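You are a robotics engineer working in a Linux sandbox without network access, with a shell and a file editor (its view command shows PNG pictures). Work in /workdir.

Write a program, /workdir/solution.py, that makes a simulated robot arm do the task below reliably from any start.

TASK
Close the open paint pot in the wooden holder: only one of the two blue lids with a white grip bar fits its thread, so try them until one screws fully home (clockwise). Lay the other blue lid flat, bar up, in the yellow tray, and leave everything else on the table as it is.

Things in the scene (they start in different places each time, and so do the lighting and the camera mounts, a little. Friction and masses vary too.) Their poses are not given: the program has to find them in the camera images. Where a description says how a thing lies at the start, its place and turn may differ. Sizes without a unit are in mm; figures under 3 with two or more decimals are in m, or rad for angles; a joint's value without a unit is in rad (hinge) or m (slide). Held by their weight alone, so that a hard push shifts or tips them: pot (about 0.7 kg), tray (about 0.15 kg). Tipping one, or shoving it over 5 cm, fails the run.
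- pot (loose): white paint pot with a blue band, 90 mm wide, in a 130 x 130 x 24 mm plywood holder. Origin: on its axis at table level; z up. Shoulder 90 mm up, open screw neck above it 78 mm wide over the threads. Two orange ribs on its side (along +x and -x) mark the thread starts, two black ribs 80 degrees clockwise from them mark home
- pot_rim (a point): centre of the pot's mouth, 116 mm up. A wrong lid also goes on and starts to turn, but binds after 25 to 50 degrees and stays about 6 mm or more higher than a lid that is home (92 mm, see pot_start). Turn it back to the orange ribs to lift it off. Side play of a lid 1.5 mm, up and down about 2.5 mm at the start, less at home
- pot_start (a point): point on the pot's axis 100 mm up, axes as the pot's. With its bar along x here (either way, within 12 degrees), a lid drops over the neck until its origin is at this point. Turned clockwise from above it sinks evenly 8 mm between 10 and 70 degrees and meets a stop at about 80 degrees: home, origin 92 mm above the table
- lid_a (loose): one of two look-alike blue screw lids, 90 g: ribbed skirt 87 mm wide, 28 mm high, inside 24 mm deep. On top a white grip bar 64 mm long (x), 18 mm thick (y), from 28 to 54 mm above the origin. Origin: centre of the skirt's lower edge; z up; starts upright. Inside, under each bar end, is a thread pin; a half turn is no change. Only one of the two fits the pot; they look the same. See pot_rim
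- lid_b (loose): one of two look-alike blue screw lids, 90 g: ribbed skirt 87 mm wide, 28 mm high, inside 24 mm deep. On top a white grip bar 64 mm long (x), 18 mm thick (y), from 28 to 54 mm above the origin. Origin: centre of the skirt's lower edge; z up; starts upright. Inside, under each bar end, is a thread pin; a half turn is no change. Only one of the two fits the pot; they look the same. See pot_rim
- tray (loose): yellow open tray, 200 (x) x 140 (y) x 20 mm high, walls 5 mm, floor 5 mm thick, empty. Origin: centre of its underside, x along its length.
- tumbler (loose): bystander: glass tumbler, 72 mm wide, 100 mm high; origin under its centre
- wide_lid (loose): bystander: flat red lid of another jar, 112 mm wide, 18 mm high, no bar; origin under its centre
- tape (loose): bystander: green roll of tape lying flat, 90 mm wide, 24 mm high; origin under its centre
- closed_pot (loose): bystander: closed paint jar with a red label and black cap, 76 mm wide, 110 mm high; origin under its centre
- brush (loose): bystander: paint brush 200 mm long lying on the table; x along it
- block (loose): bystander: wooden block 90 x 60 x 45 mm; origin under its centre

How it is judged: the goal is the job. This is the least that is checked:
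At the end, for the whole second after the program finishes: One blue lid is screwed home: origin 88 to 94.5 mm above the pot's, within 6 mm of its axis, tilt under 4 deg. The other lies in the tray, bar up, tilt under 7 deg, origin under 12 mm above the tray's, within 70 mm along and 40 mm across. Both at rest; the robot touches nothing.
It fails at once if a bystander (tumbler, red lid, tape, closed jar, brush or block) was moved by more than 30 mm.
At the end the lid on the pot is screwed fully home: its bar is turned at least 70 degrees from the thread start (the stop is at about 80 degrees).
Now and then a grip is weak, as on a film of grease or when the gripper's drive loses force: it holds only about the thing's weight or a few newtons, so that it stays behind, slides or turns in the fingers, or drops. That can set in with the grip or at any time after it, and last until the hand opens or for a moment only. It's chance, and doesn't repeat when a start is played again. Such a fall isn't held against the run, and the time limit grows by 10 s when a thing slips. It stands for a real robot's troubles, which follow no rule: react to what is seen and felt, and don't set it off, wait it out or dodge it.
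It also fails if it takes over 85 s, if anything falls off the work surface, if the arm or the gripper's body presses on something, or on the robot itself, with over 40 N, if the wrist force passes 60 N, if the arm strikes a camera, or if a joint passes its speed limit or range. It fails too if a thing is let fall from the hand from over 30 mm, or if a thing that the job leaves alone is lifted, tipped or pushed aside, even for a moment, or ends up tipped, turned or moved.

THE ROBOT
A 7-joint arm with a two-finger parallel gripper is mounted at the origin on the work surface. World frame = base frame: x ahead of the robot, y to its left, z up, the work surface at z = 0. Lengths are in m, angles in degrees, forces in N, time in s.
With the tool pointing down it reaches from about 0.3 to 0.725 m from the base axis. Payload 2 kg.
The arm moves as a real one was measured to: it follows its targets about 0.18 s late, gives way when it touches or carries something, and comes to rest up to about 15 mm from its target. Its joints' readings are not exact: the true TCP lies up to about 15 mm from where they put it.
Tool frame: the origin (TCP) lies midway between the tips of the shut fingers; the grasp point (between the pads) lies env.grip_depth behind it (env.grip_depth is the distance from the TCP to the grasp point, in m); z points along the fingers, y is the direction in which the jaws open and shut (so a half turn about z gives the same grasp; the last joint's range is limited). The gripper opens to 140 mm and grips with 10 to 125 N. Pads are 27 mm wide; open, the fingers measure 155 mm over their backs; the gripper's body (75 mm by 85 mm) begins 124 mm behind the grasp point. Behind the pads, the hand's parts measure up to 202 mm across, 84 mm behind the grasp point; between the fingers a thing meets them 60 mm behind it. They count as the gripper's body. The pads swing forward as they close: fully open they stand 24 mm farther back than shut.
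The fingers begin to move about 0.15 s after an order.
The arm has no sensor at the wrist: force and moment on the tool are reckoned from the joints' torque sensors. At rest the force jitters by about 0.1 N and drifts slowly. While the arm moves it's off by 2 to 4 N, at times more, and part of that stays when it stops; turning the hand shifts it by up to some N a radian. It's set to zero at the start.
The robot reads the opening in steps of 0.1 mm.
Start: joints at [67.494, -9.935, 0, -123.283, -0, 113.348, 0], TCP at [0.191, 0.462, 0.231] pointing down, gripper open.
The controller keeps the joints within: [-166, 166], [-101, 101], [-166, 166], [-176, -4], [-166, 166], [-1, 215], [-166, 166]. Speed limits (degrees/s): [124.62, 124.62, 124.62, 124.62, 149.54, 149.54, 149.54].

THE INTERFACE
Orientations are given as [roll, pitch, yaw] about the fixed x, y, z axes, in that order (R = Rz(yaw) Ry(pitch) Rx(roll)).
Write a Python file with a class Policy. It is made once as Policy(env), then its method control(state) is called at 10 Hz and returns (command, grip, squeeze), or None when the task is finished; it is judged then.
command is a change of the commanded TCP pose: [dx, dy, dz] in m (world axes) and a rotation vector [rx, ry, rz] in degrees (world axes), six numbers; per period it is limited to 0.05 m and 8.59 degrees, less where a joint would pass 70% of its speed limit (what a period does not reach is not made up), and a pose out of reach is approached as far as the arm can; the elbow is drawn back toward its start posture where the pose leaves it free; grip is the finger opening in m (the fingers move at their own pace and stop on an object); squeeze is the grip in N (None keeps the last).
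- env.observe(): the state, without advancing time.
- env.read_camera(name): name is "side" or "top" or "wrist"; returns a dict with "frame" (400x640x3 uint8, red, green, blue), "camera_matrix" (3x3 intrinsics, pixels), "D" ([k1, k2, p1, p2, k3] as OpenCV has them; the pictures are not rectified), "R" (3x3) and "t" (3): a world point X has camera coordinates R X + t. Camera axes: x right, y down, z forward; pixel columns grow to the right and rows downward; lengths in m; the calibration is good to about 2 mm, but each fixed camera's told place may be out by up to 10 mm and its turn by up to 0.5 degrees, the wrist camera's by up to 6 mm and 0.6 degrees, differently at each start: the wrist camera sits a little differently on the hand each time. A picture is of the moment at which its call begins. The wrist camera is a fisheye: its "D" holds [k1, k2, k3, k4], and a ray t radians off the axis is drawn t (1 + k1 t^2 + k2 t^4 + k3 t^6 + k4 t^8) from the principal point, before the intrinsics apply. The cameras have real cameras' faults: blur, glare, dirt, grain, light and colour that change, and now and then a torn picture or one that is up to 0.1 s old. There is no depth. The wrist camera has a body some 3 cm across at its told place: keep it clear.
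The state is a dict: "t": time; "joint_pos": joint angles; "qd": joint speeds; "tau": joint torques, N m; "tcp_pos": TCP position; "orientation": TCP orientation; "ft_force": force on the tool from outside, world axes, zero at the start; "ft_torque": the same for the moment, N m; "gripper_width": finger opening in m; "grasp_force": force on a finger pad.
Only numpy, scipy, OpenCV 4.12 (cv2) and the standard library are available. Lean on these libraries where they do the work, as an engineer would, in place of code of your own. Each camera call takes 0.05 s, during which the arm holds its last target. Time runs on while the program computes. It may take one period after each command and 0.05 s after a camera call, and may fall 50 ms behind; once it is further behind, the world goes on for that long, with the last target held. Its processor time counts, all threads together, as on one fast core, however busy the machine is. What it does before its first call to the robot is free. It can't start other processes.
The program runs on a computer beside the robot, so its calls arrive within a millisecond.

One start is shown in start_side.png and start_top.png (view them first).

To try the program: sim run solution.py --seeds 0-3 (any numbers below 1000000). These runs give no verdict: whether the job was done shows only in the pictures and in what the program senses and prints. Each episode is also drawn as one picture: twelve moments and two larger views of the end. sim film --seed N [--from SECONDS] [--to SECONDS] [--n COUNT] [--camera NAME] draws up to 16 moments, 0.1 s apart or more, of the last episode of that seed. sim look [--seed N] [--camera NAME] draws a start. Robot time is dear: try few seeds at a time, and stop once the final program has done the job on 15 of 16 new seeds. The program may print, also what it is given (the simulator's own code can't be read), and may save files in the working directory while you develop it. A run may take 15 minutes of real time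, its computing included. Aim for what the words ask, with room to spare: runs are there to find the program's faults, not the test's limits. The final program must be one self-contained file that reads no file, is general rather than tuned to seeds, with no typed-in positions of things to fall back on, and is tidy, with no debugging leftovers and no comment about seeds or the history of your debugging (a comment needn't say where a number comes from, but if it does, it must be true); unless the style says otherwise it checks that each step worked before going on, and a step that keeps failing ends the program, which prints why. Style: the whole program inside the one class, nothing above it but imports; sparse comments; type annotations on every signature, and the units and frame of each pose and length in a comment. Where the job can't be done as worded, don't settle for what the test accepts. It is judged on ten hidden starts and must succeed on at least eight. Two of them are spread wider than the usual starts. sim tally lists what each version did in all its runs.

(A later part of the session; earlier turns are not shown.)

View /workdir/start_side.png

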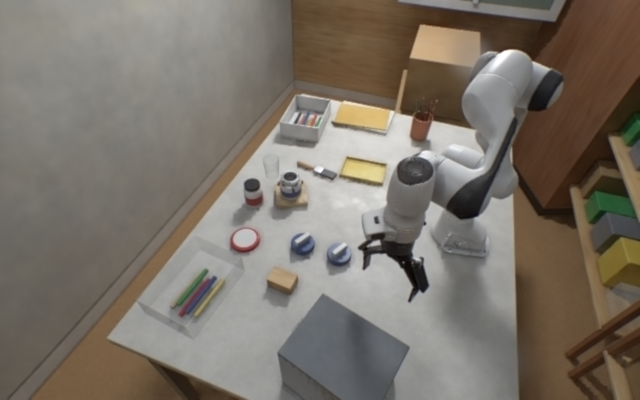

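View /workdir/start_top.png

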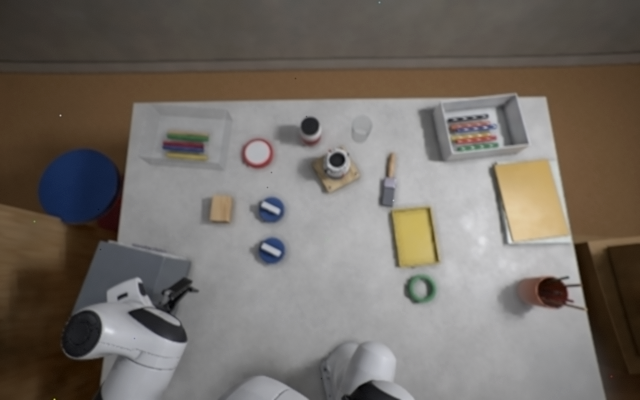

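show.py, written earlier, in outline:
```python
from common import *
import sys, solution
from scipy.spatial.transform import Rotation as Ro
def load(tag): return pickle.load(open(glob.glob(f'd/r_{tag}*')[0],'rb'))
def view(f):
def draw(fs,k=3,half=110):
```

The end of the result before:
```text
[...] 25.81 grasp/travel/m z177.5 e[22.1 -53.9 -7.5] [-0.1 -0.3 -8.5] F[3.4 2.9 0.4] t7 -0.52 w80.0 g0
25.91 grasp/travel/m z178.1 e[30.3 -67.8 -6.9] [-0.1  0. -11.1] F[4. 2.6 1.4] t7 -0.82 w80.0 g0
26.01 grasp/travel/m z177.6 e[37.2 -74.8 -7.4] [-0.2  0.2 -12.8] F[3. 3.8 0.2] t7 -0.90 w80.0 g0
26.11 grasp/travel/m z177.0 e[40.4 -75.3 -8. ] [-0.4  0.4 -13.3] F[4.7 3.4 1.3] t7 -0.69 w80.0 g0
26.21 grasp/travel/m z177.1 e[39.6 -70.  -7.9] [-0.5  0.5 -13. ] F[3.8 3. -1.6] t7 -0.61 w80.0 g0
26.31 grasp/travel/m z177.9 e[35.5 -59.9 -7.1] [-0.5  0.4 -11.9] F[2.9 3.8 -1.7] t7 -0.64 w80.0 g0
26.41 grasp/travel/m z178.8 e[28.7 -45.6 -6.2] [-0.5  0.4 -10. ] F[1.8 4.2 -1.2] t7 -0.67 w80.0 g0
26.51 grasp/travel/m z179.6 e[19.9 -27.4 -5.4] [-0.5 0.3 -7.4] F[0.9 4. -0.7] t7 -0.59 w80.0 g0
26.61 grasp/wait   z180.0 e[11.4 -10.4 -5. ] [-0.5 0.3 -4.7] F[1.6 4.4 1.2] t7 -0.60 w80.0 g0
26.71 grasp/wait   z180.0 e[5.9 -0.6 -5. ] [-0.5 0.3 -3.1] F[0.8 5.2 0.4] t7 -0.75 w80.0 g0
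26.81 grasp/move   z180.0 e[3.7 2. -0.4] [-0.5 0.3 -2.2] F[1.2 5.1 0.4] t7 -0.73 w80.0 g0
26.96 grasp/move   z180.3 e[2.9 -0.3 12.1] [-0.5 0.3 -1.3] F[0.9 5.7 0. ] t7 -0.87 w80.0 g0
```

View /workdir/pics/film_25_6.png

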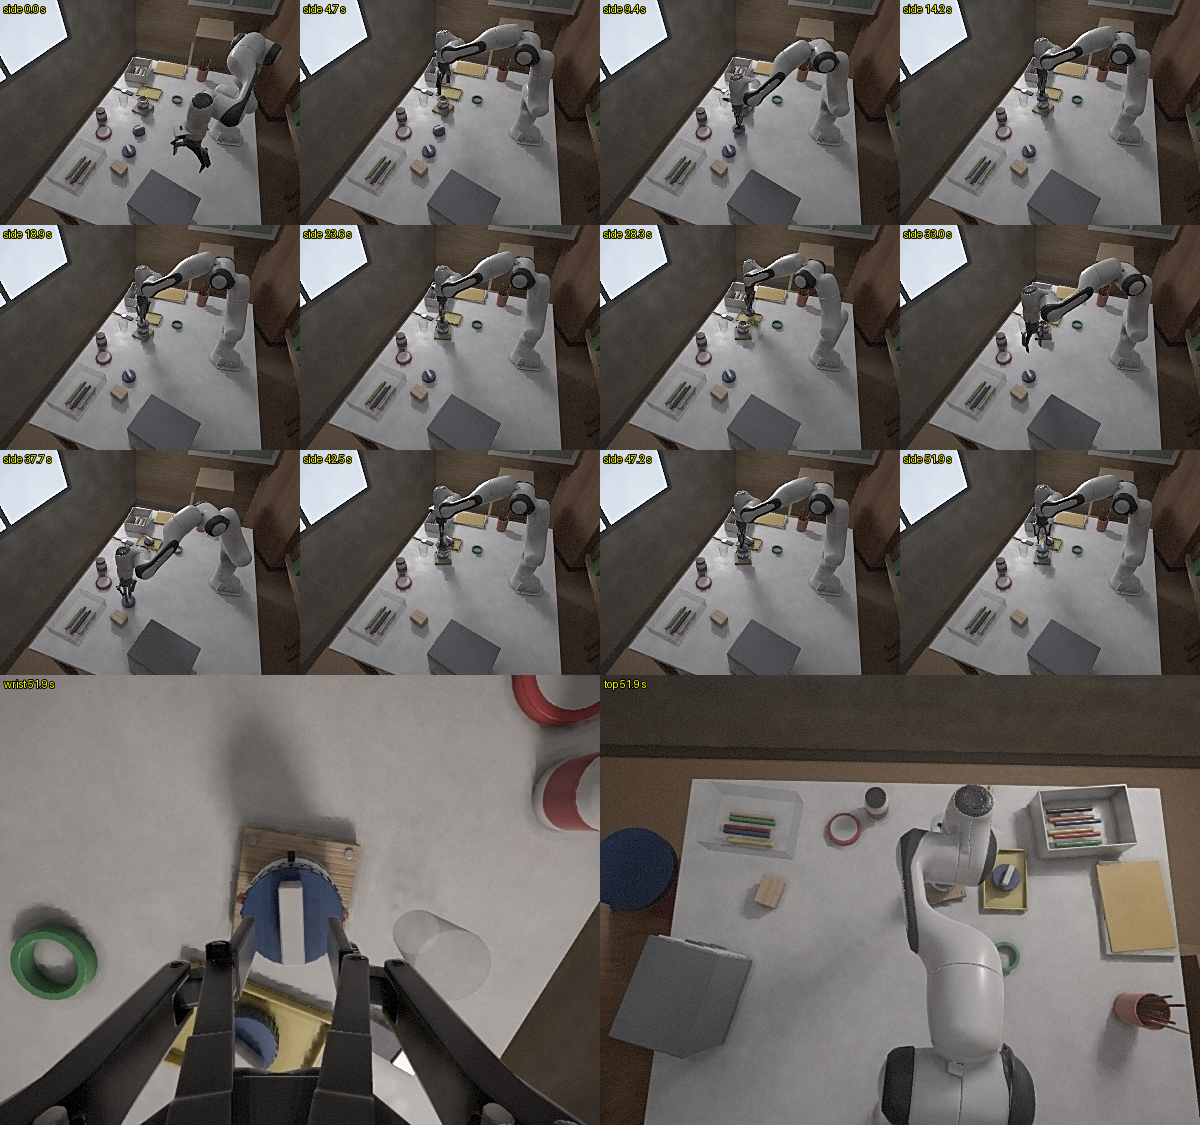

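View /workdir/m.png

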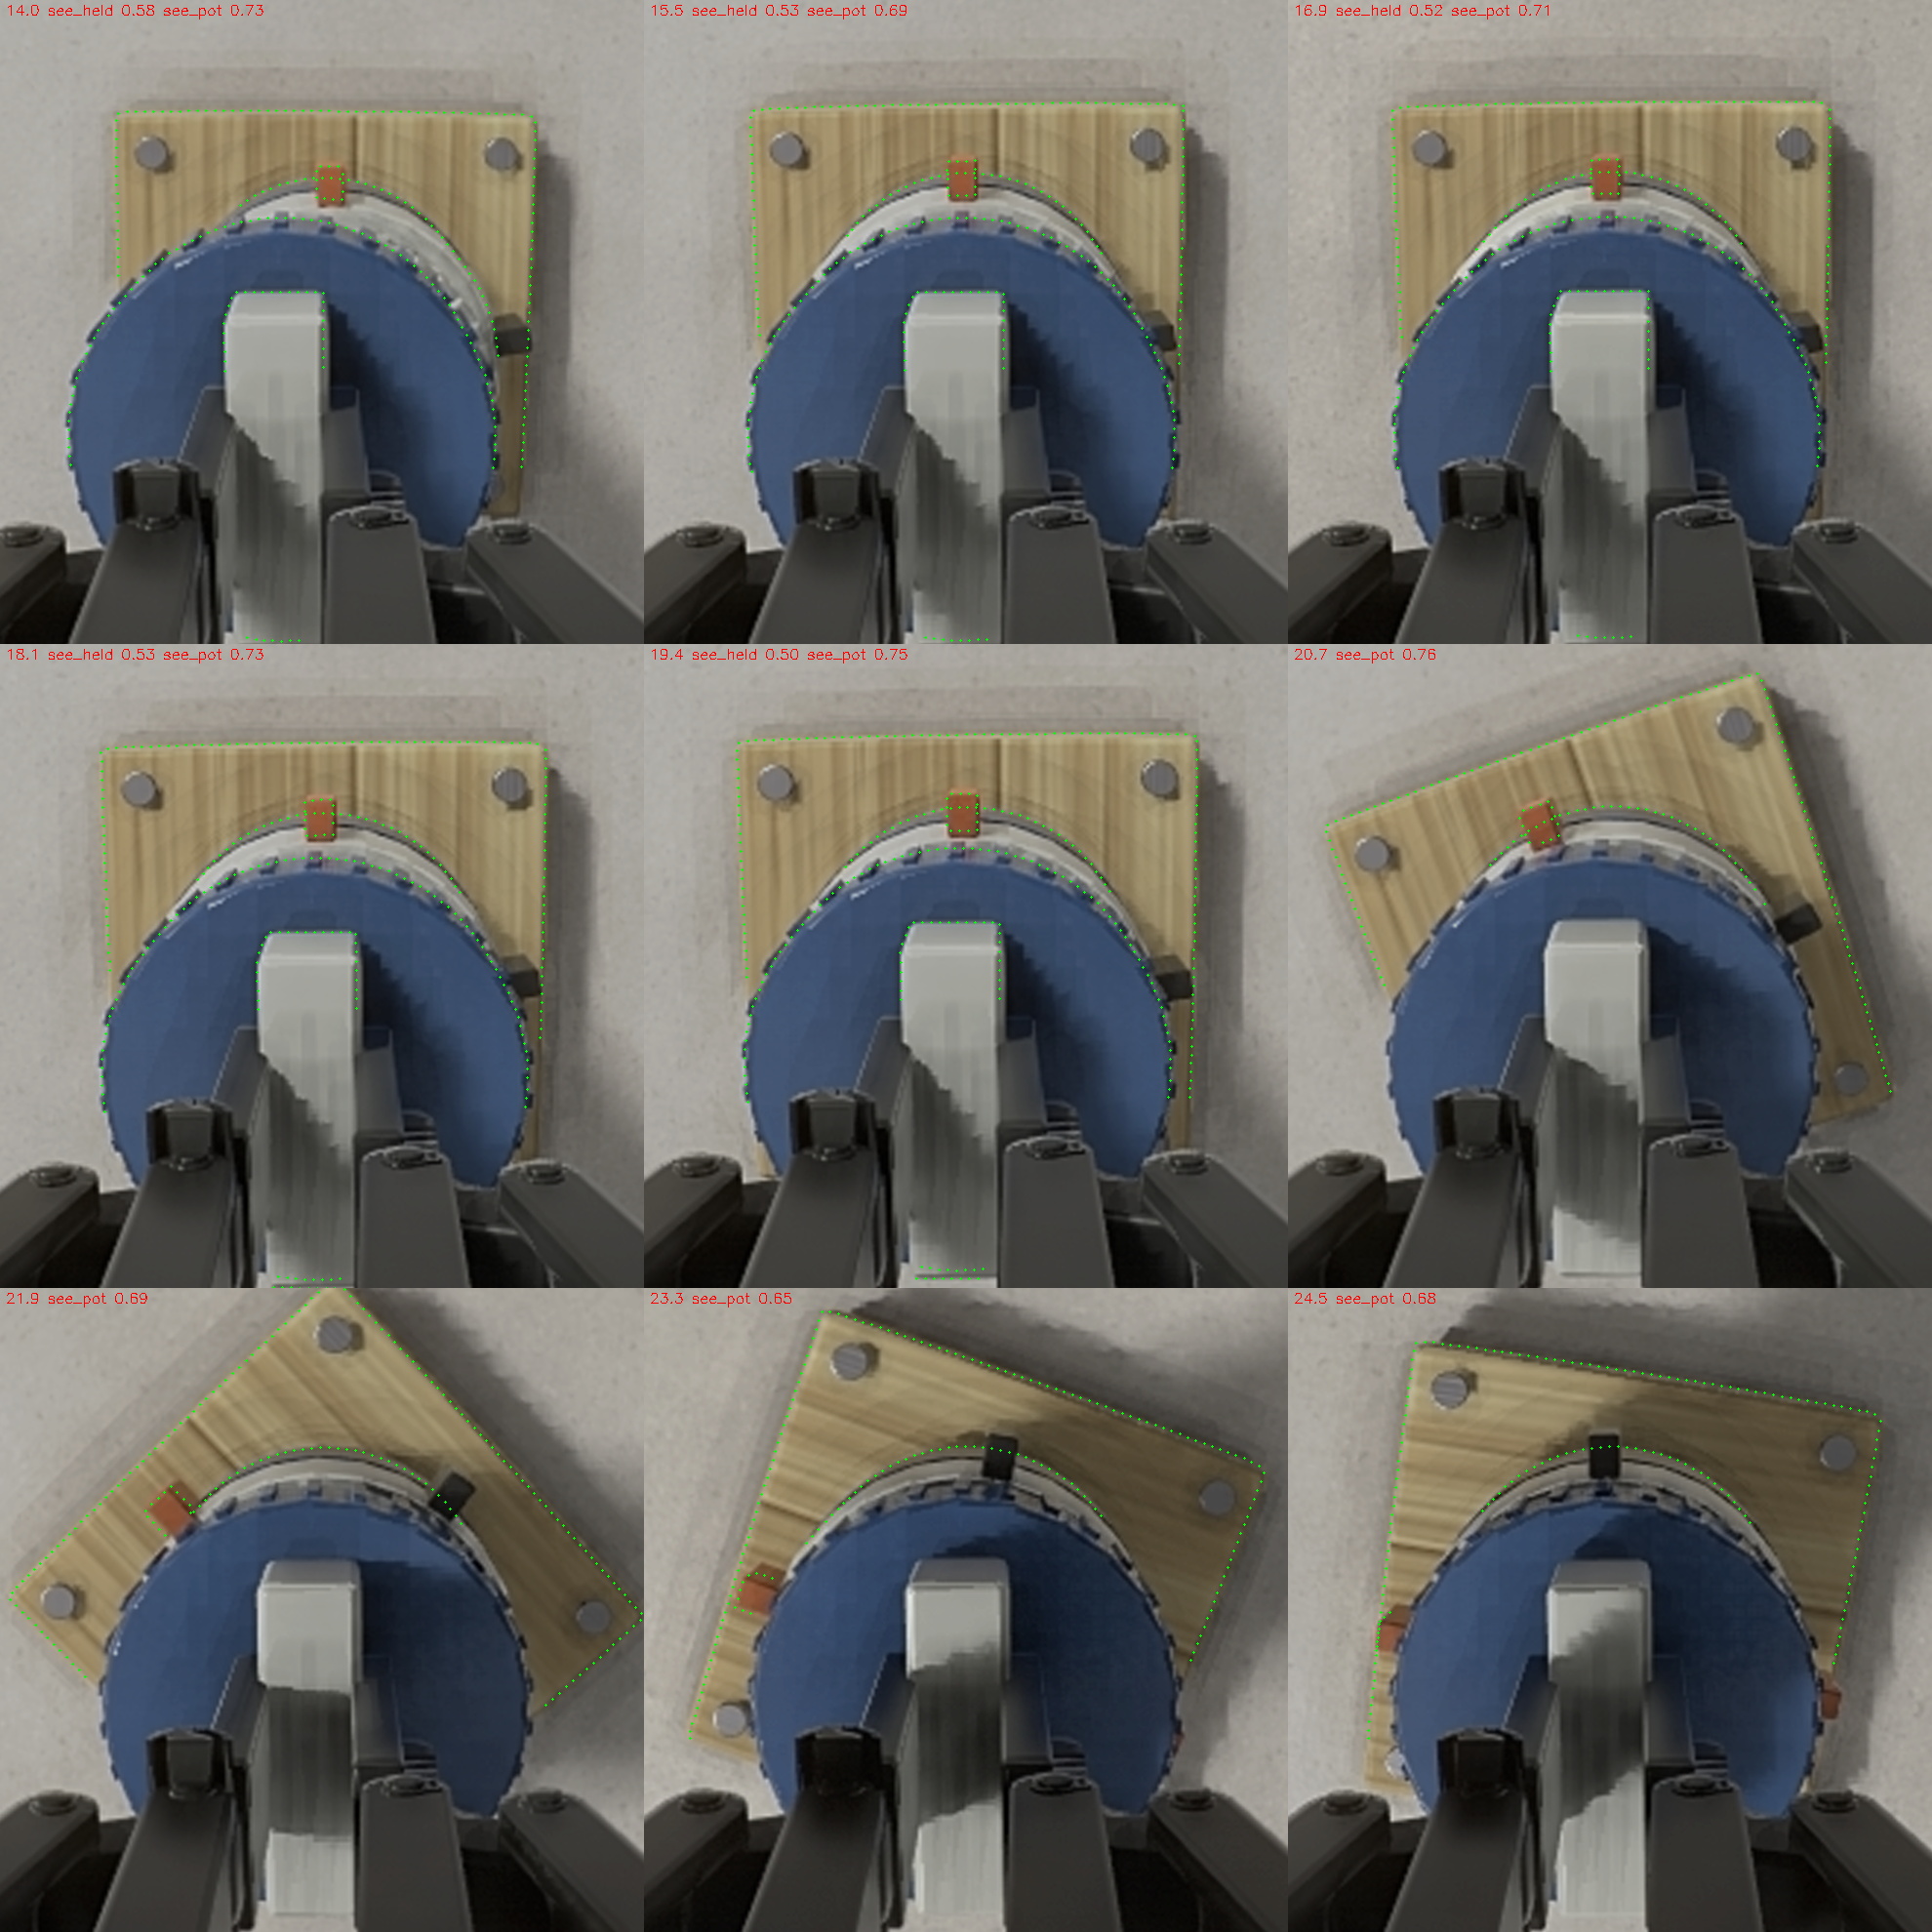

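```bash
cd /workdir; rm d/r_399297701.pkl; cat > summ.py <<'E'
from show import *
for tag in sys.argv[1:]:
    log,fits=load(tag); print('==',tag,'level',np.degrees(log[-1]['level']).round(2))
    prev=None; out=[]
    for l in log:
        ph=l['ph'].split('/'); ph='/'.join(x for x in ph if x not in('wait','move','settle','twist','rise','travel','handle','attempt'))
        if ph!=prev:
            s='%.1f %s'%(l['st']['t'],ph)
            if l['held'] is not None:
                r=np.linalg.inv(l['pot'])@l['hand']@l['held']
                if np.hypot(*r[:2,3])<.01: s+=' rel%s %.0f pot%.0f'%((r[:3,3]*1e3).round(1),np.degrees(p.wrap(-p.yaw(r),.7)),np.degrees(p.yaw(l['pot'])))
            out.append(s.replace('  ',' ')); prev=ph
    print(' | '.join(out))
    W={}
    for f in fits: W.setdefault(f['who'],[]).append(f['share'])
    print('  ',{k:'%.2f/%.2f'%(min(v),np.median(v)) for k,v in W.items()})
E
python3 summ.py 404232387 394555756; python3 show.py 394555756 t 5 45 2| cut -c1-150;  python3 show.py 394555756 f 30 45
```

View /workdir/pics/film_25_5.png

```text
== 404232387 level [0.72 0.86 0.  ]
0.0 find_pot | 5.1 grasp | 11.3 seat | 19.6 screw rel[ 0.3 -1. 102.5] 1 pot48 | 24.5 let_go | 24.9 grasp | 30.6 lay | 35.9 lay/let_go | 36.3 
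   {'calibrate': '1.00/1.00', 'find_pot': '0.61/0.61', 'see_lid': '0.61/0.78', 'see_held': '0.49/0.54', 'see_pot': '0.60/0.70', 'lay': '0.76/0.76'}
== 394555756 level [1.26 1.3  0.  ]
0.0 find_pot | 5.6 grasp | 11.9 seat | 20.5 screw rel[ 2.4 -0.5 106. ] 0 pot170 | 25.4 let_go | 25.8 grasp | 35.0 lay | 41.3 lay/let_go | 41.7 
   {'calibrate': '1.00/1.00', 'find_pot': '0.68/0.68', 'see_lid': '0.71/0.80', 'see_held': '0.53/0.57', 'see_pot': '0.61/0.71', 'lay': '0.92/0.92'}
 5.17 find_pot/wait z198.9 e[-12.3  1.2 -1.1] [-0.6 0.2 -0.1] F[3.3 -0.8 1.3] t7 -0.87 w140.0 g0
 5.37 find_pot/wait z197.4 e[-3.5 -5.6 -2.6] [-0.5 0.3 -0.6] F[3.2 -1.5 0.6] t7 -0.75 w140.0 g0
 5.57 grasp/travel/m z199.8 e[3.6 -2.6 -0.1] [1.5 1.1 -0.8] F[4. -3.4 -0.7] t7 -0.43 w140.0 g0
 5.82 grasp/travel/m z200.3 e[22. -17.1  1.2] [2.  1. -5.6] F[3.9 -5. -0.4] t7 -0.52 w130.1 g0
 6.02 grasp/travel/m z198.3 e[46.5 -44.6  0.6] [1.6  1.3 -12.7] F[5. -3.1 0.2] t7 -1.13 w81.3 g0
 6.22 grasp/travel/m z197.3 e[67.3 -62.7  1.5] [1.3  1.3 -17.9] F[4.3 -4. -0.1] t7 -0.65 w80.0 g0
 6.42 grasp/travel/m z198.3 e[79.1 -70.  4.6] [1.  1.3 -21.1] F[3.5 -1.1 0.4] t7 -0.78 w80.0 g0
 6.62 grasp/travel/m z197.9 e[81.3 -68.5  6.5] [0.6  1.3 -22.4] F[3.6 -2.5 -1.1] t7 -0.32 w80.0 g0
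 6.82 grasp/travel/m z195.8 e[75.6 -62.  6.5] [0.2  1.3 -21.9] F[2.7 -2.2 0.7] t7 -0.10 w80.0 g0
 7.02 grasp/travel/m z193.0 e[64.5 -53.6  5.7] [-0.4  1. -19.8] F[1.2 -1.5 -1.3] t7 -0.07 w80.0 g0
 7.22 grasp/travel/m z190.4 e[50.6 -43.2  4.5] [-1.1  0.4 -15.9] F[0.5 -1.9 0.1] t7 0.10 w80.0 g0
 7.42 grasp/travel/m z188.2 e[33.9 -27.9  3.1] [-1.5 -0.4 -10.3] F[0.2 -1.1 -0.5] t7 -0.05 w80.0 g0
 7.62 grasp/wait   z186.6 e[14.6 -6.9 1.6] [-1.3 -0.3 -4. ] F[-0.1 -1.5 -0.7] t7 0.01 w80.0 g0
 7.82 grasp/move   z185.6 e[8. 0.4 5.1] [-1.1 -0.2 -1. ] F[-0.1 -1.9 -0.6] t7 -0.09 w80.0 g0
 8.07 grasp/move   z182.9 e[6.5 -3.5 30.8] [-0.9 -0.1 1.7] F[0.1 -1.5 1.2] t7 -0.22 w80.0 g0
 8.27 grasp/move   z168.1 e[4.8 -6.9 54. ] [-0.1 -0.4 4.1] F[-0.9 -0.8 2. ] t7 0.58 w80.0 g0
 8.47 grasp/move   z135.6 e[3.1 -9. 49.9] [0.3 -0.4 4.4] F[0.8 -0.6 1.6] t7 0.68 w80.0 g0
 8.67 grasp/settle/w z99.3 e[0.8 -5.4 18.2] [0.3 0.3 2.5] F[0.7 -1.  1.1] t7 0.71 w80.0 g0
 8.87 grasp/settle/w z81.5 e[-0.5 -1.1 0.3] [0.3 0.7 1.2] F[-0. -2.2 1. ] t7 0.89 w80.0 g0
 9.12 grasp/move   z80.7 e[-0.9 3.1 8.3] [0.6 0.4 0.2] F[0. -1.9 1. ] t7 0.88 w80.0 g0
 9.32 grasp/move   z79.2 e[-0.6 1.8 25. ] [0.5 0.2 -0. ] F[0.1 -1.7 2.8] t7 0.93 w50.3 g0
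 9.52 grasp/move   z66.5 e[-0.8 -0.4 27.2] [0.3 -0.1 0. ] F[-0.1 -1.9 2.5] t7 0.91 w50.0 g0
 9.72 grasp/settle/w z47.5 e[-2.  0.2 10.6] [0.1 0.1 0.1] F[0.8 -0.6 1.5] t7 0.71 w50.0 g0
 9.92 grasp/settle/w z36.5 e[-1.6 0.7 -0.3] [0. 0.3 0.1] F[0.6 -0.6 1.3] t7 0.76 w50.0 g0
10.12 grasp/settle  z35.3 e[0.2 0.3 -1.5] [0.1 0.1 0. ] F[0.7 -0.7 0.6] t7 0.72 w50.0 g0
10.32 grasp/settle  z35.3 e[0.3 0.3 -1.5] [0.1 0.1 0. ] F[0.8 -0.8 0.4] t7 0.78 w50.0 g0
10.52 grasp/settle  z35.3 e[-0.1 0.8 -1.5] [0.1 0.1 0. ] F[0.8 -0.4 0.1] t7 0.64 w50.0 g0
10.72 grasp/settle  z35.3 e[0.1 0.6 -1.5] [0. 0.1 0. ] F[1. -0.7 0.2] t7 0.78 w50.0 g0
10.92 grasp/settle  z35.3 e[0.5 0.1 -1.5] [0.  0.1 -0. ] F[0.7 -0.5 0.6] t7 0.67 w50.0 g0
11.12 grasp/settle  z35.3 e[0.3 0.3 -1.5] [0. 0. 0.] F[0.9 -0.5 0.4] t7 0.71 w50.0 g0
11.32 grasp/wait   z35.4 e[0.1 0.6 -1.5] [0. 0. 0.] F[1.2 -0.7 0.3] t7 0.80 w50.0 g0
11.52 grasp/wait   z35.5 e[0.4 0.5 -1.3] [0. 0. 0.] F[-0.5 -2.3 11.9] t7 0.78 w16.0 g43
11.72 grasp     z36.8 e[1.2 0.9 -0. ] [0.1 -0.1 -0. ] F[0.8 -0.4 -1.5] t7 0.64 w14.8 g70
11.97 seat/travel/ri z36.8 e[1.  1. -17.5] [0.1 -0.1 0. ] F[0.8 -0.3 -1.4] t7 0.64 w14.8 g70
12.17 seat/travel/ri z40.3 e[0.  -0.1 -54.1] [0. -0. 0.] F[1.2 -0.2 -3.6] t7 0.53 w14.8 g70
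12.37 seat/travel/ri z67.8 e[-0.6 -2.4 -71.4] [-0.4 -0.1 -0. ] F[-0.6 -0.6 -4.2] t7 0.32 w14.8 g70
12.57 seat/travel/ri z115.9 e[2.2 -2.7 -54.4] [-0.3 -0.7 -0.2] F[-1. -1.3 -2.1] t7 0.18 w14.8 g70
12.77 seat/travel/mo z158.1 e[0.7 -1.9 -16.9] [-0.3 -1.1 0.1] F[-1. -0.5 -0.7] t7 -0.28 w14.8 g70
12.97 seat/travel/mo z174.8 e[-15.8 17.7 -0.2] [-0.4 -1.  4.7] F[-0.5 0.1 -1. ] t7 -0.07 w14.8 g70
13.17 seat/travel/mo z174.8 e[-38.7 45.5 -0.2] [-0.2 -0.5 11.6] F[-2.1 0.8 -1.6] t7 0.57 w14.8 g70
13.37 seat/travel/mo z174.9 e[-54.9 64.1 -0.1] [0.5 0. 16.2] F[-0.  0.4 -2.3] t7 0.65 w14.8 g70
13.57 seat/travel/mo z176.8 e[-67.5 76.6  1.8] [1.3 0.1 18.9] F[-0.4 0.7 -1.2] t7 0.43 w14.8 g70
13.77 seat/travel/mo z178.5 e[-74.7 83.9  3.5] [1.7 -0.1 20.1] F[1.2 0.9 -1.5] t7 0.28 w14.8 g70
13.97 seat/travel/mo z179.4 e[-74.2 81.9  4.4] [1.4 -0.7 19.9] F[0.4 0.3 0.5] t7 0.39 w14.8 g70
14.17 seat/travel/mo z179.6 e[-68.  67.9  4.6] [0.1 -1. 18.4] F[1.1 0.7 -1.9] t7 0.15 w14.8 g70
14.37 seat/travel/mo z179.4 e[-58.1 51.2  4.4] [-0.4 -0.5 14.9] F[1.8 0.2 -1.8] t7 0.15 w14.8 g70
14.57 seat/travel/mo z178.2 e[-41.4 28.9  3.2] [-0.1 -0.1 9.9] F[1.8 -0.2 -1.3] t7 0.19 w14.8 g70
14.77 seat/wait   z176.2 e[-20.3  2.2  1.2] [-0.2 0.1 4. ] F[2.2 -2.3 0.6] t7 0.30 w14.8 g70 rel[19.4  1.5 141.6] -3.7 pot 170.1
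14.97 seat/wait   z174.6 e[-9.4 -8.2 -0.4] [-0.5 0.3 1.4] F[1.2 -1.5 0.8] t7 0.44 w14.8 g70 rel[7.  10. 140.1] -1.1 pot 170.1
15.22 seat/move   z176.1 e[-3.2 -3.  8.1] [-0.1 0.2 0.9] F[0.6 -2.3 -0.3] t7 0.65 w13.9 g75 rel[2.7  3.6 142.1] -0.6 pot 169.7
15.42 seat/wait   z173.3 e[-2.3 1.5 5.3] [0.2 0.3 0.4] F[2.2 -1.9 -0.4] t7 0.31 w13.9 g75 rel[2.7 -1.1 139.2] -0.0 pot 169.7
15.67 seat      z167.0 e[-4.4 3.1 2. ] [0.6 0.8 0.2] F[2.8 -1.5 -0.3] t7 0.14 w13.9 g75 rel[5.4 -2.6 129.1] 0.6 pot 169.5
15.97 seat      z166.4 e[-0.8 1.2 4.4] [0.8 0.3 -0.3] F[1.5 -1. -0.4] t7 0.29 w13.9 g75 rel[1.3 -1.5 126.8] 0.9 pot 169.5
16.27 seat      z163.7 e[1.3 3. 2.3] [0.8 0.2 -0.5] F[2.1 -1.9 -0.8] t7 0.29 w13.9 g75 rel[-0.5 -3.8 124.2] 1.1 pot 169.7
16.57 seat      z162.8 e[1. 1. 2.] [0.5 0.2 -0.1] F[3.1 -1.2 -0.9] t7 -0.00 w13.9 g75 rel[-0.6 -1.5 122.9] 0.4 pot 169.7
16.87 seat      z162.6 e[2. -1.3 2.4] [0.4 0.1 -0.1] F[2.5 -1. -0.3] t7 0.07 w13.9 g75 rel[-2.1  0.7 121.2] 0.3 pot 169.8
17.17 seat      z162.3 e[2.3 1. 2.7] [0.2 0.1 0.8] F[2.5 -1.6 -0.2] t7 0.25 w13.9 g75 rel[-2.  -1.6 121.8] -0.9 pot 169.0
17.47 seat      z162.1 e[2.7 -0.5 3.1] [0.1 0.1 -0.1] F[2.4 -1.2 -0.9] t7 0.14 w13.9 g75 rel[-2.7 -0.1 120.3] -0.4 pot 169.3
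17.77 seat      z161.7 e[3. -1.9 3.3] [0.1 0. -1. ] F[2.4 -1. -0.4] t7 0.01 w13.9 g75 rel[-3.2  1.3 119.4] 0.1 pot 170.0
18.07 seat      z161.7 e[3.3 -1.2 6.3] [-0.1 0. -0.1] F[2.5 -1.7 0.6] t7 -0.12 w13.9 g75 rel[-3.4  0.6 119. ] -0.9 pot 169.5
18.37 seat      z161.6 e[3.1 -1.3 8. ] [-0.1 -0.2 -0.4] F[2.6 -1.8 2. ] t7 -0.02 w13.9 g75 rel[-3.4  0.7 118.7] -0.6 pot 169.8
18.67 seat      z161.6 e[3.1 -1.2 9. ] [-0.1 -0.4 -0.5] F[3. -2.2 2.7] t7 -0.07 w13.9 g75 rel[-3.5  0.6 118.8] -0.5 pot 170.0
18.97 seat      z156.7 e[-0.8 1.1 6.2] [0. 0.2 0.3] F[4.4 -2.4 -0. ] t7 -0.11 w13.9 g75 rel[1.9 -1.1 113.8] -1.0 pot 169.5
19.27 seat      z152.6 e[-1.9 1.5 4.9] [0.1 0.1 -0.2] F[2.9 -1.2 0.9] t7 0.07 w13.9 g75 rel[2.5 -0. 110.9] -0.6 pot 169.9
19.57 seat      z151.0 e[-2.4 0.4 5.9] [0.1 -0. -0.2] F[3.6 -1.7 1.1] t7 -0.10 w13.9 g75 rel[2.4 -0. 109.7] -0.5 pot 169.9
19.87 seat      z150.2 e[-2.4 0.5 7.4] [0. -0. 0.] F[3.7 -1.8 1.4] t7 -0.20 w13.9 g75 rel[2.4 -0.1 109.8] -0.5 pot 169.9
20.17 seat      z147.9 e[-2.5 0.2 7.4] [0.1 0. -0.1] F[3.5 -1.5 1.2] t7 -0.09 w13.9 g75 rel[2.5  0.2 108.1] 0.1 pot 170.1
20.47 screw/twist  z144.9 e[0.1 -0.1 7.1] [0.1 0.1 3.2] F[2.4 -1.8 3.1] t7 0.01 w13.9 g75 rel[2.4 -0.5 106. ] 0.1 pot 169.9
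20.72 screw/twist  z144.9 e[0.6 -0.2 10.4] [0.1 0. 7.3] F[2.5 -2.6 3.2] t7 0.31 w13.9 g75 rel[1.8 -0.8 105.9] 1.4 pot 169.3
21.02 screw/twist  z144.8 e[1.3 -0.4 11.8] [0. -0.1 7.8] F[1.9 -3.1 5.1] t7 0.32 w13.9 g75 rel[0.8 -0.5 105.8] 7.2 pot 169.6
21.32 screw/twist  z144.4 e[1.8 -0.5 12.6] [0. -0.2 7.9] F[3.9 -2.9 5. ] t7 -0.11 w13.9 g75 rel[0.2 -0.2 105.5] 13.4 pot 169.9
21.62 screw/twist  z143.5 e[1.7 -0.8 12.5] [-0. -0.3 7.9] F[4.2 -2.7 5.3] t7 -0.28 w13.9 g75 rel[0.  -0.4 104.6] 19.4 pot 170.0
21.92 screw/twist  z142.8 e[0.9 -2. 13.5] [-0. -0.2 7.9] F[4.3 -1.6 4. ] t7 -0.37 w13.9 g75 rel[0.1  0.2 103.8] 24.9 pot 169.5
22.22 screw/twist  z142.0 e[0.4 -2.4 14.2] [-0.1 -0.2 8. ] F[4.3 -1.9 4.5] t7 -0.35 w13.9 g75 rel[0.5  1.1 103. ] 30.9 pot 169.5
22.52 screw/twist  z141.1 e[0.2 -2.2 13.9] [-0.3 -0.2 8. ] F[3.7 -2.7 5.6] t7 -0.31 w13.9 g76 rel[0.4  0.9 102.2] 36.9 pot 169.5
22.82 screw/twist  z140.4 e[-0.2 -2. 14. ] [-0.4 -0.1 8.1] F[3.4 -2.1 5.2] t7 -0.24 w13.9 g76 rel[0.9  0.9 101.5] 43.1 pot 169.8
23.12 screw/twist  z139.6 e[-0.4 -1.9 14.6] [-0.5 -0.1 8.1] F[3.4 -3.2 4.4] t7 -0.36 w13.9 g76 rel[0.9  0.8 100.6] 49.0 pot 169.7
23.42 screw/twist  z138.9 e[-0.6 -1.9 14.6] [-0.6 -0.2 8.1] F[3.2 -3.4 5.7] t7 -0.38 w13.9 g76 rel[1.1 0.8 99.9] 54.9 pot 169.7
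23.72 screw/twist  z138.1 e[-0.5 -1.6 14.7] [-0.7 -0.2 8.2] F[2.2 -4.2 5.4] t7 -0.28 w13.9 g76 rel[1.2 1.2 99.2] 60.9 pot 169.7
24.02 screw/twist  z138.0 e[-0.4 -1.6 15.6] [-0.8 -0.2 8.3] F[2.9 -5.3 5.1] t7 -0.49 w13.9 g76 rel[1.1 1.8 99. ] 66.9 pot 169.8
24.32 screw/twist  z137.9 e[-0.5 -1.7 16. ] [-0.8 -0.2 8.4] F[2.3 -5.8 5.7] t7 -0.52 w13.9 g76 rel[1.2 1.9 99. ] 72.9 pot 170.0
24.62 screw/twist  z138.0 e[-0.6 -1.9 16.8] [-0.9 -0.2 8.5] F[2.1 -5.2 4.9] t7 -0.37 w13.9 g76 rel[1.6 2.1 99. ] 78.9 pot 170.0
24.92 screw/twist  z138.0 e[-0.7 -1.7 17. ] [-1. -0.2 5.6] F[2.3 -5.1 5.4] t7 -0.41 w13.9 g76 rel[1.4 2.1 99. ] 79.3 pot 164.4
25.22 screw/twist  z138.0 e[-0.7 -1.5 16.6] [-1. -0.2 1.6] F[2.9 -5.5 5.9] t7 -0.69 w13.9 g76 rel[1.2 2.2 99. ] 79.4 pot 160.6
25.52 let_go/wait  z138.0 e[-0.7 -1.5 16.6] [-1. -0.2 1.1] F[2.5 -5.3 6. ] t7 -0.58 w13.9 g76
25.72 let_go/wait  z132.5 e[-2.2 -1.3 11. ] [-1.  0.1 0.8] F[3.5 -4.8 1.1] t7 -0.63 w48.2 g0
25.92 grasp/travel/r z126.6 e[0.1  0.8 -16.5] [0.  0.1 -0. ] F[2.6 -5.2 0.5] t7 -0.58 w50.0 g0
26.12 grasp/travel/r z128.6 e[1.1  2.2 -41.7] [0.1 -0.1 -0.1] F[2.7 -5.3 -1.5] t7 -0.65 w79.6 g0
26.32 grasp/travel/r z148.4 e[3.2  3. -36.6] [0.2 -0.7 -0.1] F[2.6 -4.7 -2. ] t7 -0.54 w80.0 g0
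26.52 grasp/travel/m z174.3 e[3.3  1.3 -10.7] [0.5 -0.7 -1.6] F[3.2 -3.4 0.3] t7 -0.41 w80.0 g0
26.72 grasp/travel/m z181.0 e[4.9 -6.3 -4. ] [0.5 -0.4 -5.5] F[3.3 -4.4 -0.2] t7 -1.20 w80.0 g0
26.92 grasp/travel/m z180.4 e[8.6 -16.4 -4.6] [0.1 -0. -10.1] F[2.7 -4.  0.5] t7 -1.45 w80.0 g0
27.12 grasp/travel/m z181.7 e[15.8 -23.  -3.3] [0.  -0.1 -13.6] F[4.6 -5.7 0.2] t7 -1.93 w80.0 g0
27.32 grasp/travel/m z182.9 e[19.4 -28.8 -2.1] [0.1  0.1 -16.6] F[2.8 -5.9 0.2] t7 -1.82 w80.0 g0
27.52 grasp/travel/m z183.6 e[19.3 -33.7 -1.4] [0.2  0.5 -19. ] F[4. -5.5 0.5] t7 -1.73 w80.0 g0
27.72 grasp/travel/m z184.3 e[18.5 -37.  -0.7] [0.1  0.8 -21. ] F[3.9 -5.1 -0.5] t7 -1.51 w80.0 g0
27.92 grasp/travel/m z184.6 e[19. -38.6 -0.4] [-0.  0.6 -22.5] F[4. -4.5 -0.7] t7 -1.45 w80.0 g0
28.12 grasp/travel/m z184.7 e[18.5 -39.8 -0.3] [-0.1  0.5 -23.6] F[3.9 -4.2 -0.5] t7 -1.29 w80.0 g0
28.32 grasp/travel/m z184.7 e[17.8 -40.6 -0.3] [-0.2  0.4 -24.2] F[4.4 -3. -1.4] t7 -1.14 w80.0 g0
28.52 grasp/travel/m z184.6 e[16.9 -40.5 -0.4] [-0.2  0.4 -24.5] F[3.5 -3.2 0.8] t7 -0.81 w80.0 g0
28.72 grasp/travel/m z184.6 e[15.6 -39.6 -0.4] [-0.3  0.3 -24.3] F[2.9 -2.4 0.5] t7 -0.56 w80.0 g0
28.92 grasp/travel/m z184.6 e[13.9 -38.2 -0.4] [-0.3  0.3 -23.7] F[2. -1.2 -0.4] t7 -0.46 w80.0 g0
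29.12 grasp/travel/m z184.9 e[11.6 -36.3 -0.1] [-0.4  0.2 -22.7] F[2.3 -1.5 -0.4] t7 -0.26 w80.0 g0
29.32 grasp/travel/m z185.4 e[7.8 -34.7  0.4] [-0.4  0.1 -21.3] F[1.8 -1.1 0.3] t7 -0.16 w80.0 g0
29.52 grasp/travel/m z185.9 e[2.8 -33.3  0.9] [-0.5 -0. -19.4] F[1.3 -2.5 -0.4] t7 0.16 w80.0 g0
29.72 grasp/travel/m z185.9 e[-2.5 -31.6  0.9] [-0.5 -0.1 -17.2] F[-0.7 -3.1 1. ] t7 0.15 w80.0 g0
29.92 grasp/travel/m z185.8 e[-4.5 -26.6  0.8] [-0.3 -0.2 -14.5] F[-0.7 -3.1 0.4] t7 0.07 w80.0 g0
30.12 grasp/travel/m z185.1 e[-4.7 -19.1  0.1] [-0.1 -0.3 -11.4] F[0.2 -2.1 0.3] t7 -0.05 w80.0 g0
30.32 grasp/travel/m z184.5 e[-5.1 -9. -0.5] [0.2 -0.4 -7.7] F[-0.1 -1.6 -0.4] t7 -0.24 w80.0 g0
30.52 grasp/wait   z184.3 e[-6.7 0.4 -0.7] [0.1 -0.2 -4. ] F[1. -1.6 0.4] t7 -0.00 w80.0 g0
30.72 grasp/move   z184.6 e[-3.9 1.  4.1] [0. -0.2 -2.5] F[-0.3 -1. -0. ] t7 -0.37 w80.0 g0
30.97 grasp/move   z183.6 e[2.3 -6.9 31.7] [-0.2 -0.2 -2.5] F[-0. -0.7 -0. ] t7 -0.51 w80.0 g0
31.17 grasp/move   z169.1 e[2.9 -8.8 55.7] [-0.5 0.4 -2.8] F[-0.1 -1.9 2.8] t7 -0.31 w80.0 g0
31.37 grasp/move   z133.2 e[4.1 -3. 48.4] [-0.  0.6 -2.5] F[-0. -1.9 1.6] t7 -0.32 w80.0 g0
31.57 grasp/settle/w z94.7 e[2.2 1.1 14.4] [-0.1 0.6 -1.4] F[-1. -3.  0.6] t7 -0.36 w80.0 g0
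31.77 grasp/settle/w z78.3 e[1.  3.1 -1.9] [-0.2 0.4 -0.6] F[-1. -2.4 0.1] t7 -0.47 w80.0 g0
31.97 grasp/settle  z78.3 e[3.6 2.3 -2. ] [-0.2 0. -0.2] F[-1.2 -2.  0.3] t7 -0.48 w80.0 g0
32.17 grasp/settle  z79.8 e[4.9 -0.8 -0.5] [-0.4 -0.2 -0. ] F[-1.3 -2.2 0.2] t7 -0.57 w80.0 g0
32.37 grasp/settle  z80.6 e[2.9 -1.8 0.3] [-0.6 -0.4 0.1] F[-0.4 -2.3 -0.4] t7 -0.28 w80.0 g0
32.62 grasp/move   z79.8 e[1. -1.6 8.1] [-0.7 -0.5 0.3] F[-0.4 -2.8 0.8] t7 -0.20 w80.0 g0
32.82 grasp/move   z77.1 e[0.4 -2.6 22.9] [-0.4 -0.4 0.3] F[-0.3 -2.4 1.2] t7 -0.33 w50.3 g0
33.02 grasp/move   z66.8 e[-1.3 -5. 27.2] [-0.3 -0.4 0.2] F[-0.2 -2.1 1.9] t7 -0.25 w50.0 g0
33.22 grasp/settle/w z49.4 e[-2.7 -4.9 12.1] [-0.2 -0.2 0.2] F[1.3 -2.8 0.5] t7 0.17 w50.0 g0
33.42 grasp/settle/w z38.6 e[-2.6 -3.8 1.3] [-0.2 -0.  0.2] F[0.4 -2.  0.3] t7 -0.20 w50.0 g0
33.62 grasp/settle  z37.0 e[-2.5 -2.4 -0.3] [-0.1 -0.1 0.1] F[0.3 -2.6 0.2] t7 -0.13 w50.0 g0
33.82 grasp/settle  z36.9 e[-3. -1.7 -0.4] [-0.1 -0.1 0. ] F[0.7 -2.9 -0.1] t7 -0.04 w50.0 g0
34.02 grasp/settle  z37.7 e[-1.7 -1.5 0.4] [0. -0.2 -0.1] F[0.3 -2.3 0.3] t7 -0.22 w50.0 g0
34.22 grasp/settle  z38.8 e[0.1 -0.7 1.6] [0.1 -0.3 -0.1] F[0.2 -2.2 0.1] t7 -0.27 w50.0 g0
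34.42 grasp/wait   z37.8 e[0.2 0.3 0.5] [0.1 -0.2 -0. ] F[0.3 -2.2 0.1] t7 -0.27 w50.0 g0
34.62 grasp/wait   z36.7 e[0.1 0.6 -0.5] [0.1 -0.2 -0. ] F[-2.7 -4.6 9.2] t7 -0.12 w16.0 g43
34.82 grasp     z37.0 e[1.1 0.9 -0.2] [0.2 -0.2 -0. ] F[-0.3 -1.6 2.2] t7 -0.35 w14.8 g71
35.07 lay/travel/ris z37.0 e[1.2  0.9 -18.2] [0.2 -0.2 -0. ] F[-0.4 -1.7 0.8] t7 -0.38 w14.8 g70
35.27 lay/travel/ris z40.0 e[1.7  1.1 -58.1] [0. -0.1 -0. ] F[-0.3 -2. -3.6] t7 -0.32 w14.8 g70
35.47 lay/travel/ris z67.9 e[4.8  2.5 -81.3] [-0.1 -0. -0.1] F[-0.3 -1. -2.8] t7 -0.48 w14.8 g70
35.67 lay/travel/ris z121.3 e[6.5  3.3 -70.8] [0. -0.3 -0.1] F[-0.7 -2.3 -2.1] t7 -0.38 w14.8 g70
35.87 lay/travel/ris z173.7 e[4.9  2.1 -36.3] [0.1 -0.3 -0.1] F[-1. -1.7 -1.4] t7 -0.52 w14.8 g70
36.07 lay/travel/mov z203.6 e[3.3 11. -6.4] [0.1 -0.2 1.7] F[0.5 -0.9 -0.6] t7 -0.34 w14.8 g70
36.27 lay/travel/mov z206.9 e[3.5 34.6 -3.1] [-0.1 0.1 6.4] F[0.  1.4 -1.4] t7 0.10 w14.8 g70
36.47 lay/travel/mov z206.3 e[8.6 59.8 -3.7] [-0.3 0.4 11.8] F[0.5 1.4 -0.6] t7 0.54 w14.8 g70
36.67 lay/travel/mov z207.0 e[10.4 76.7 -3. ] [-0.7 0.8 15.7] F[0.2 0.9 -1.2] t7 0.48 w14.8 g70
36.87 lay/travel/mov z209.3 e[13. 88.4 -0.7] [-0.4 0.6 18.6] F[-1.1 0.6 -1.5] t7 0.35 w14.8 g70
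37.07 lay/travel/mov z210.2 e[12.6 95.4 0.2] [-0.  0.5 20.7] F[0.4 1.6 -0.4] t7 0.29 w14.8 g70
37.27 lay/travel/mov z210.1 e[9.9 101.3  0.1] [0.6 0.6 21.9] F[-1.3 0.6 -0.8] t7 0.26 w14.8 g70
37.47 lay/travel/mov z209.6 e[6.8 106.4 -0.4] [1.5 0.5 22.4] F[1.5 -0.8 -1.4] t7 0.64 w14.8 g70
37.67 lay/travel/mov z209.2 e[3.9 107.6 -0.8] [1.8 -0. 22.4] F[1.3 1.8 -1.2] t7 -0.06 w14.8 g70
37.87 lay/travel/mov z209.0 e[-2.8 105.8 -1. ] [2. -0.7 21.8] F[2.4 -0.1 0.5] t7 0.22 w14.8 g70
38.07 lay/travel/mov z209.7 e[-11.6 99.8 -0.3] [1.5 -1.2 20.7] F[3.5 1.3 -1. ] t7 -0.37 w14.8 g70
38.27 lay/travel/mov z210.3 e[-12.3 87.4  0.3] [0.2 -1.4 18.9] F[1.7 -1.5 -0.6] t7 0.29 w14.8 g70
38.47 lay/travel/mov z209.3 e[-12.3 74.8 -0.7] [-0. -1.2 16.2] F[4. -1.1 -1.5] t7 -0.23 w14.8 g70
38.67 lay/travel/mov z208.9 e[-12.5 57.5 -1.1] [0.1 -0.8 12.7] F[1.9 -1.6 -1. ] t7 0.13 w14.8 g70
38.87 lay/travel/mov z208.4 e[-12.4 35.2 -1.6] [0. -0.3 8.5] F[3.8 -2.3 -1.3] t7 -0.35 w14.8 g70
39.07 lay/wait    z207.6 e[-11.  11.3 -2.4] [-0.2 0.1 4.2] F[3.3 -1.9 -0.7] t7 -0.24 w14.8 g70
39.27 lay/move    z207.2 e[-7.5 1.8 2.6] [-0.1 0.2 2.3] F[3.3 -2.2 -0.4] t7 -0.13 w14.8 g70
39.52 lay/move    z208.4 e[0.6 1.9 39.4] [0.3 -0.2 1.4] F[2.7 -2.9 0.7] t7 0.01 w14.8 g70
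39.72 lay/move    z190.9 e[6.  3.3 73. ] [0.7 0.1 1. ] F[3.2 -2.4 3.2] t7 -0.10 w14.8 g70
39.92 lay/move    z142.8 e[9.2 0.1 70.9] [0.4 0.2 0.5] F[3.2 -3.3 1.1] t7 -0.20 w14.8 g70
40.12 lay/move    z87.8 e[6.1 -0.8 35.9] [0.3 0.5 0.3] F[4.3 -3.1 -0.1] t7 -0.47 w14.8 g70
40.32 lay/wait    z53.6 e[2.8 -0.5 1.7] [0.2 0.4 0.2] F[3.5 -2.2 -0.6] t7 -0.27 w14.8 g70
40.52 lay      z48.4 e[3.7 -0.8 -1.5] [0.3 -0.1 0. ] F[3. -3.3 0.9] t7 -0.17 w14.8 g70
40.72 lay      z50.5 e[4.6 -0.8 4.5] [0.5 -0.5 -0.1] F[3.3 -3.  0.7] t7 -0.20 w14.8 g70
40.92 lay      z47.2 e[2.3 0.1 5.2] [0.4 -0.2 -0. ] F[3.1 -3.1 1.9] t7 -0.20 w14.8 g70
41.12 lay      z42.8 e[0.6 1.2 4.9] [0.2 -0.1 0. ] F[4. -3.3 2.5] t7 -0.41 w14.8 g70
41.32 lay/let_go/wai z42.5 e[0.9 0.7 6.6] [0.2 -0.2 -0. ] F[4.2 -2.2 5.9] t7 -0.50 w14.8 g71
41.52 lay/let_go/wai z42.1 e[0.8 0.5 6.2] [0.1 -0.2 -0. ] F[4.5 -2.8 3.1] t7 -0.48 w24.8 g0
41.72 rise/move   z39.4 e[0.  0. -5.5] [0. 0. 0.] F[4.7 -2.7 2.1] t7 -0.59 w50.0 g0
41.92 rise/move   z39.5 e[-0.2 -0.2 -41.6] [-0. 0. 0.] F[4.8 -2.6 1.3] t7 -0.56 w50.0 g0
42.12 rise/move   z56.7 e[1.8 -1.3 -76.3] [-0.5 -0.4 0.1] F[3.7 -3.4 -2.5] t7 -0.33 w50.0 g0
42.32 rise/move   z105.5 e[1.4  0.7 -74.2] [-0.2 -0.5 0.1] F[3.2 -3.8 -1.6] t7 -0.18 w50.0 g0
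42.52 rise/move   z162.4 e[0.5  2.2 -37.6] [-0.1 -0.6 0.1] F[2.6 -3.3 -0. ] t7 -0.07 w50.0 g0
30.72 see_lid   0.84 [511.6 380.5   5.3] [  0.    0.  113.3]
32.47 see_lid   0.71 [511.2 382.5   4.3] [ -0.   -0.  112.9]
34.82 see_held  0.58 [ 0.1 -0.5 32.2] [-0.   0.  -0.2]
39.27 see_held  0.58 [ 0.   0.  31.7] [-0.   0.  -0.1]
39.27 lay       0.92 [ 515.7 -435.7    2.2] [0.1 0.1 2.5]
```

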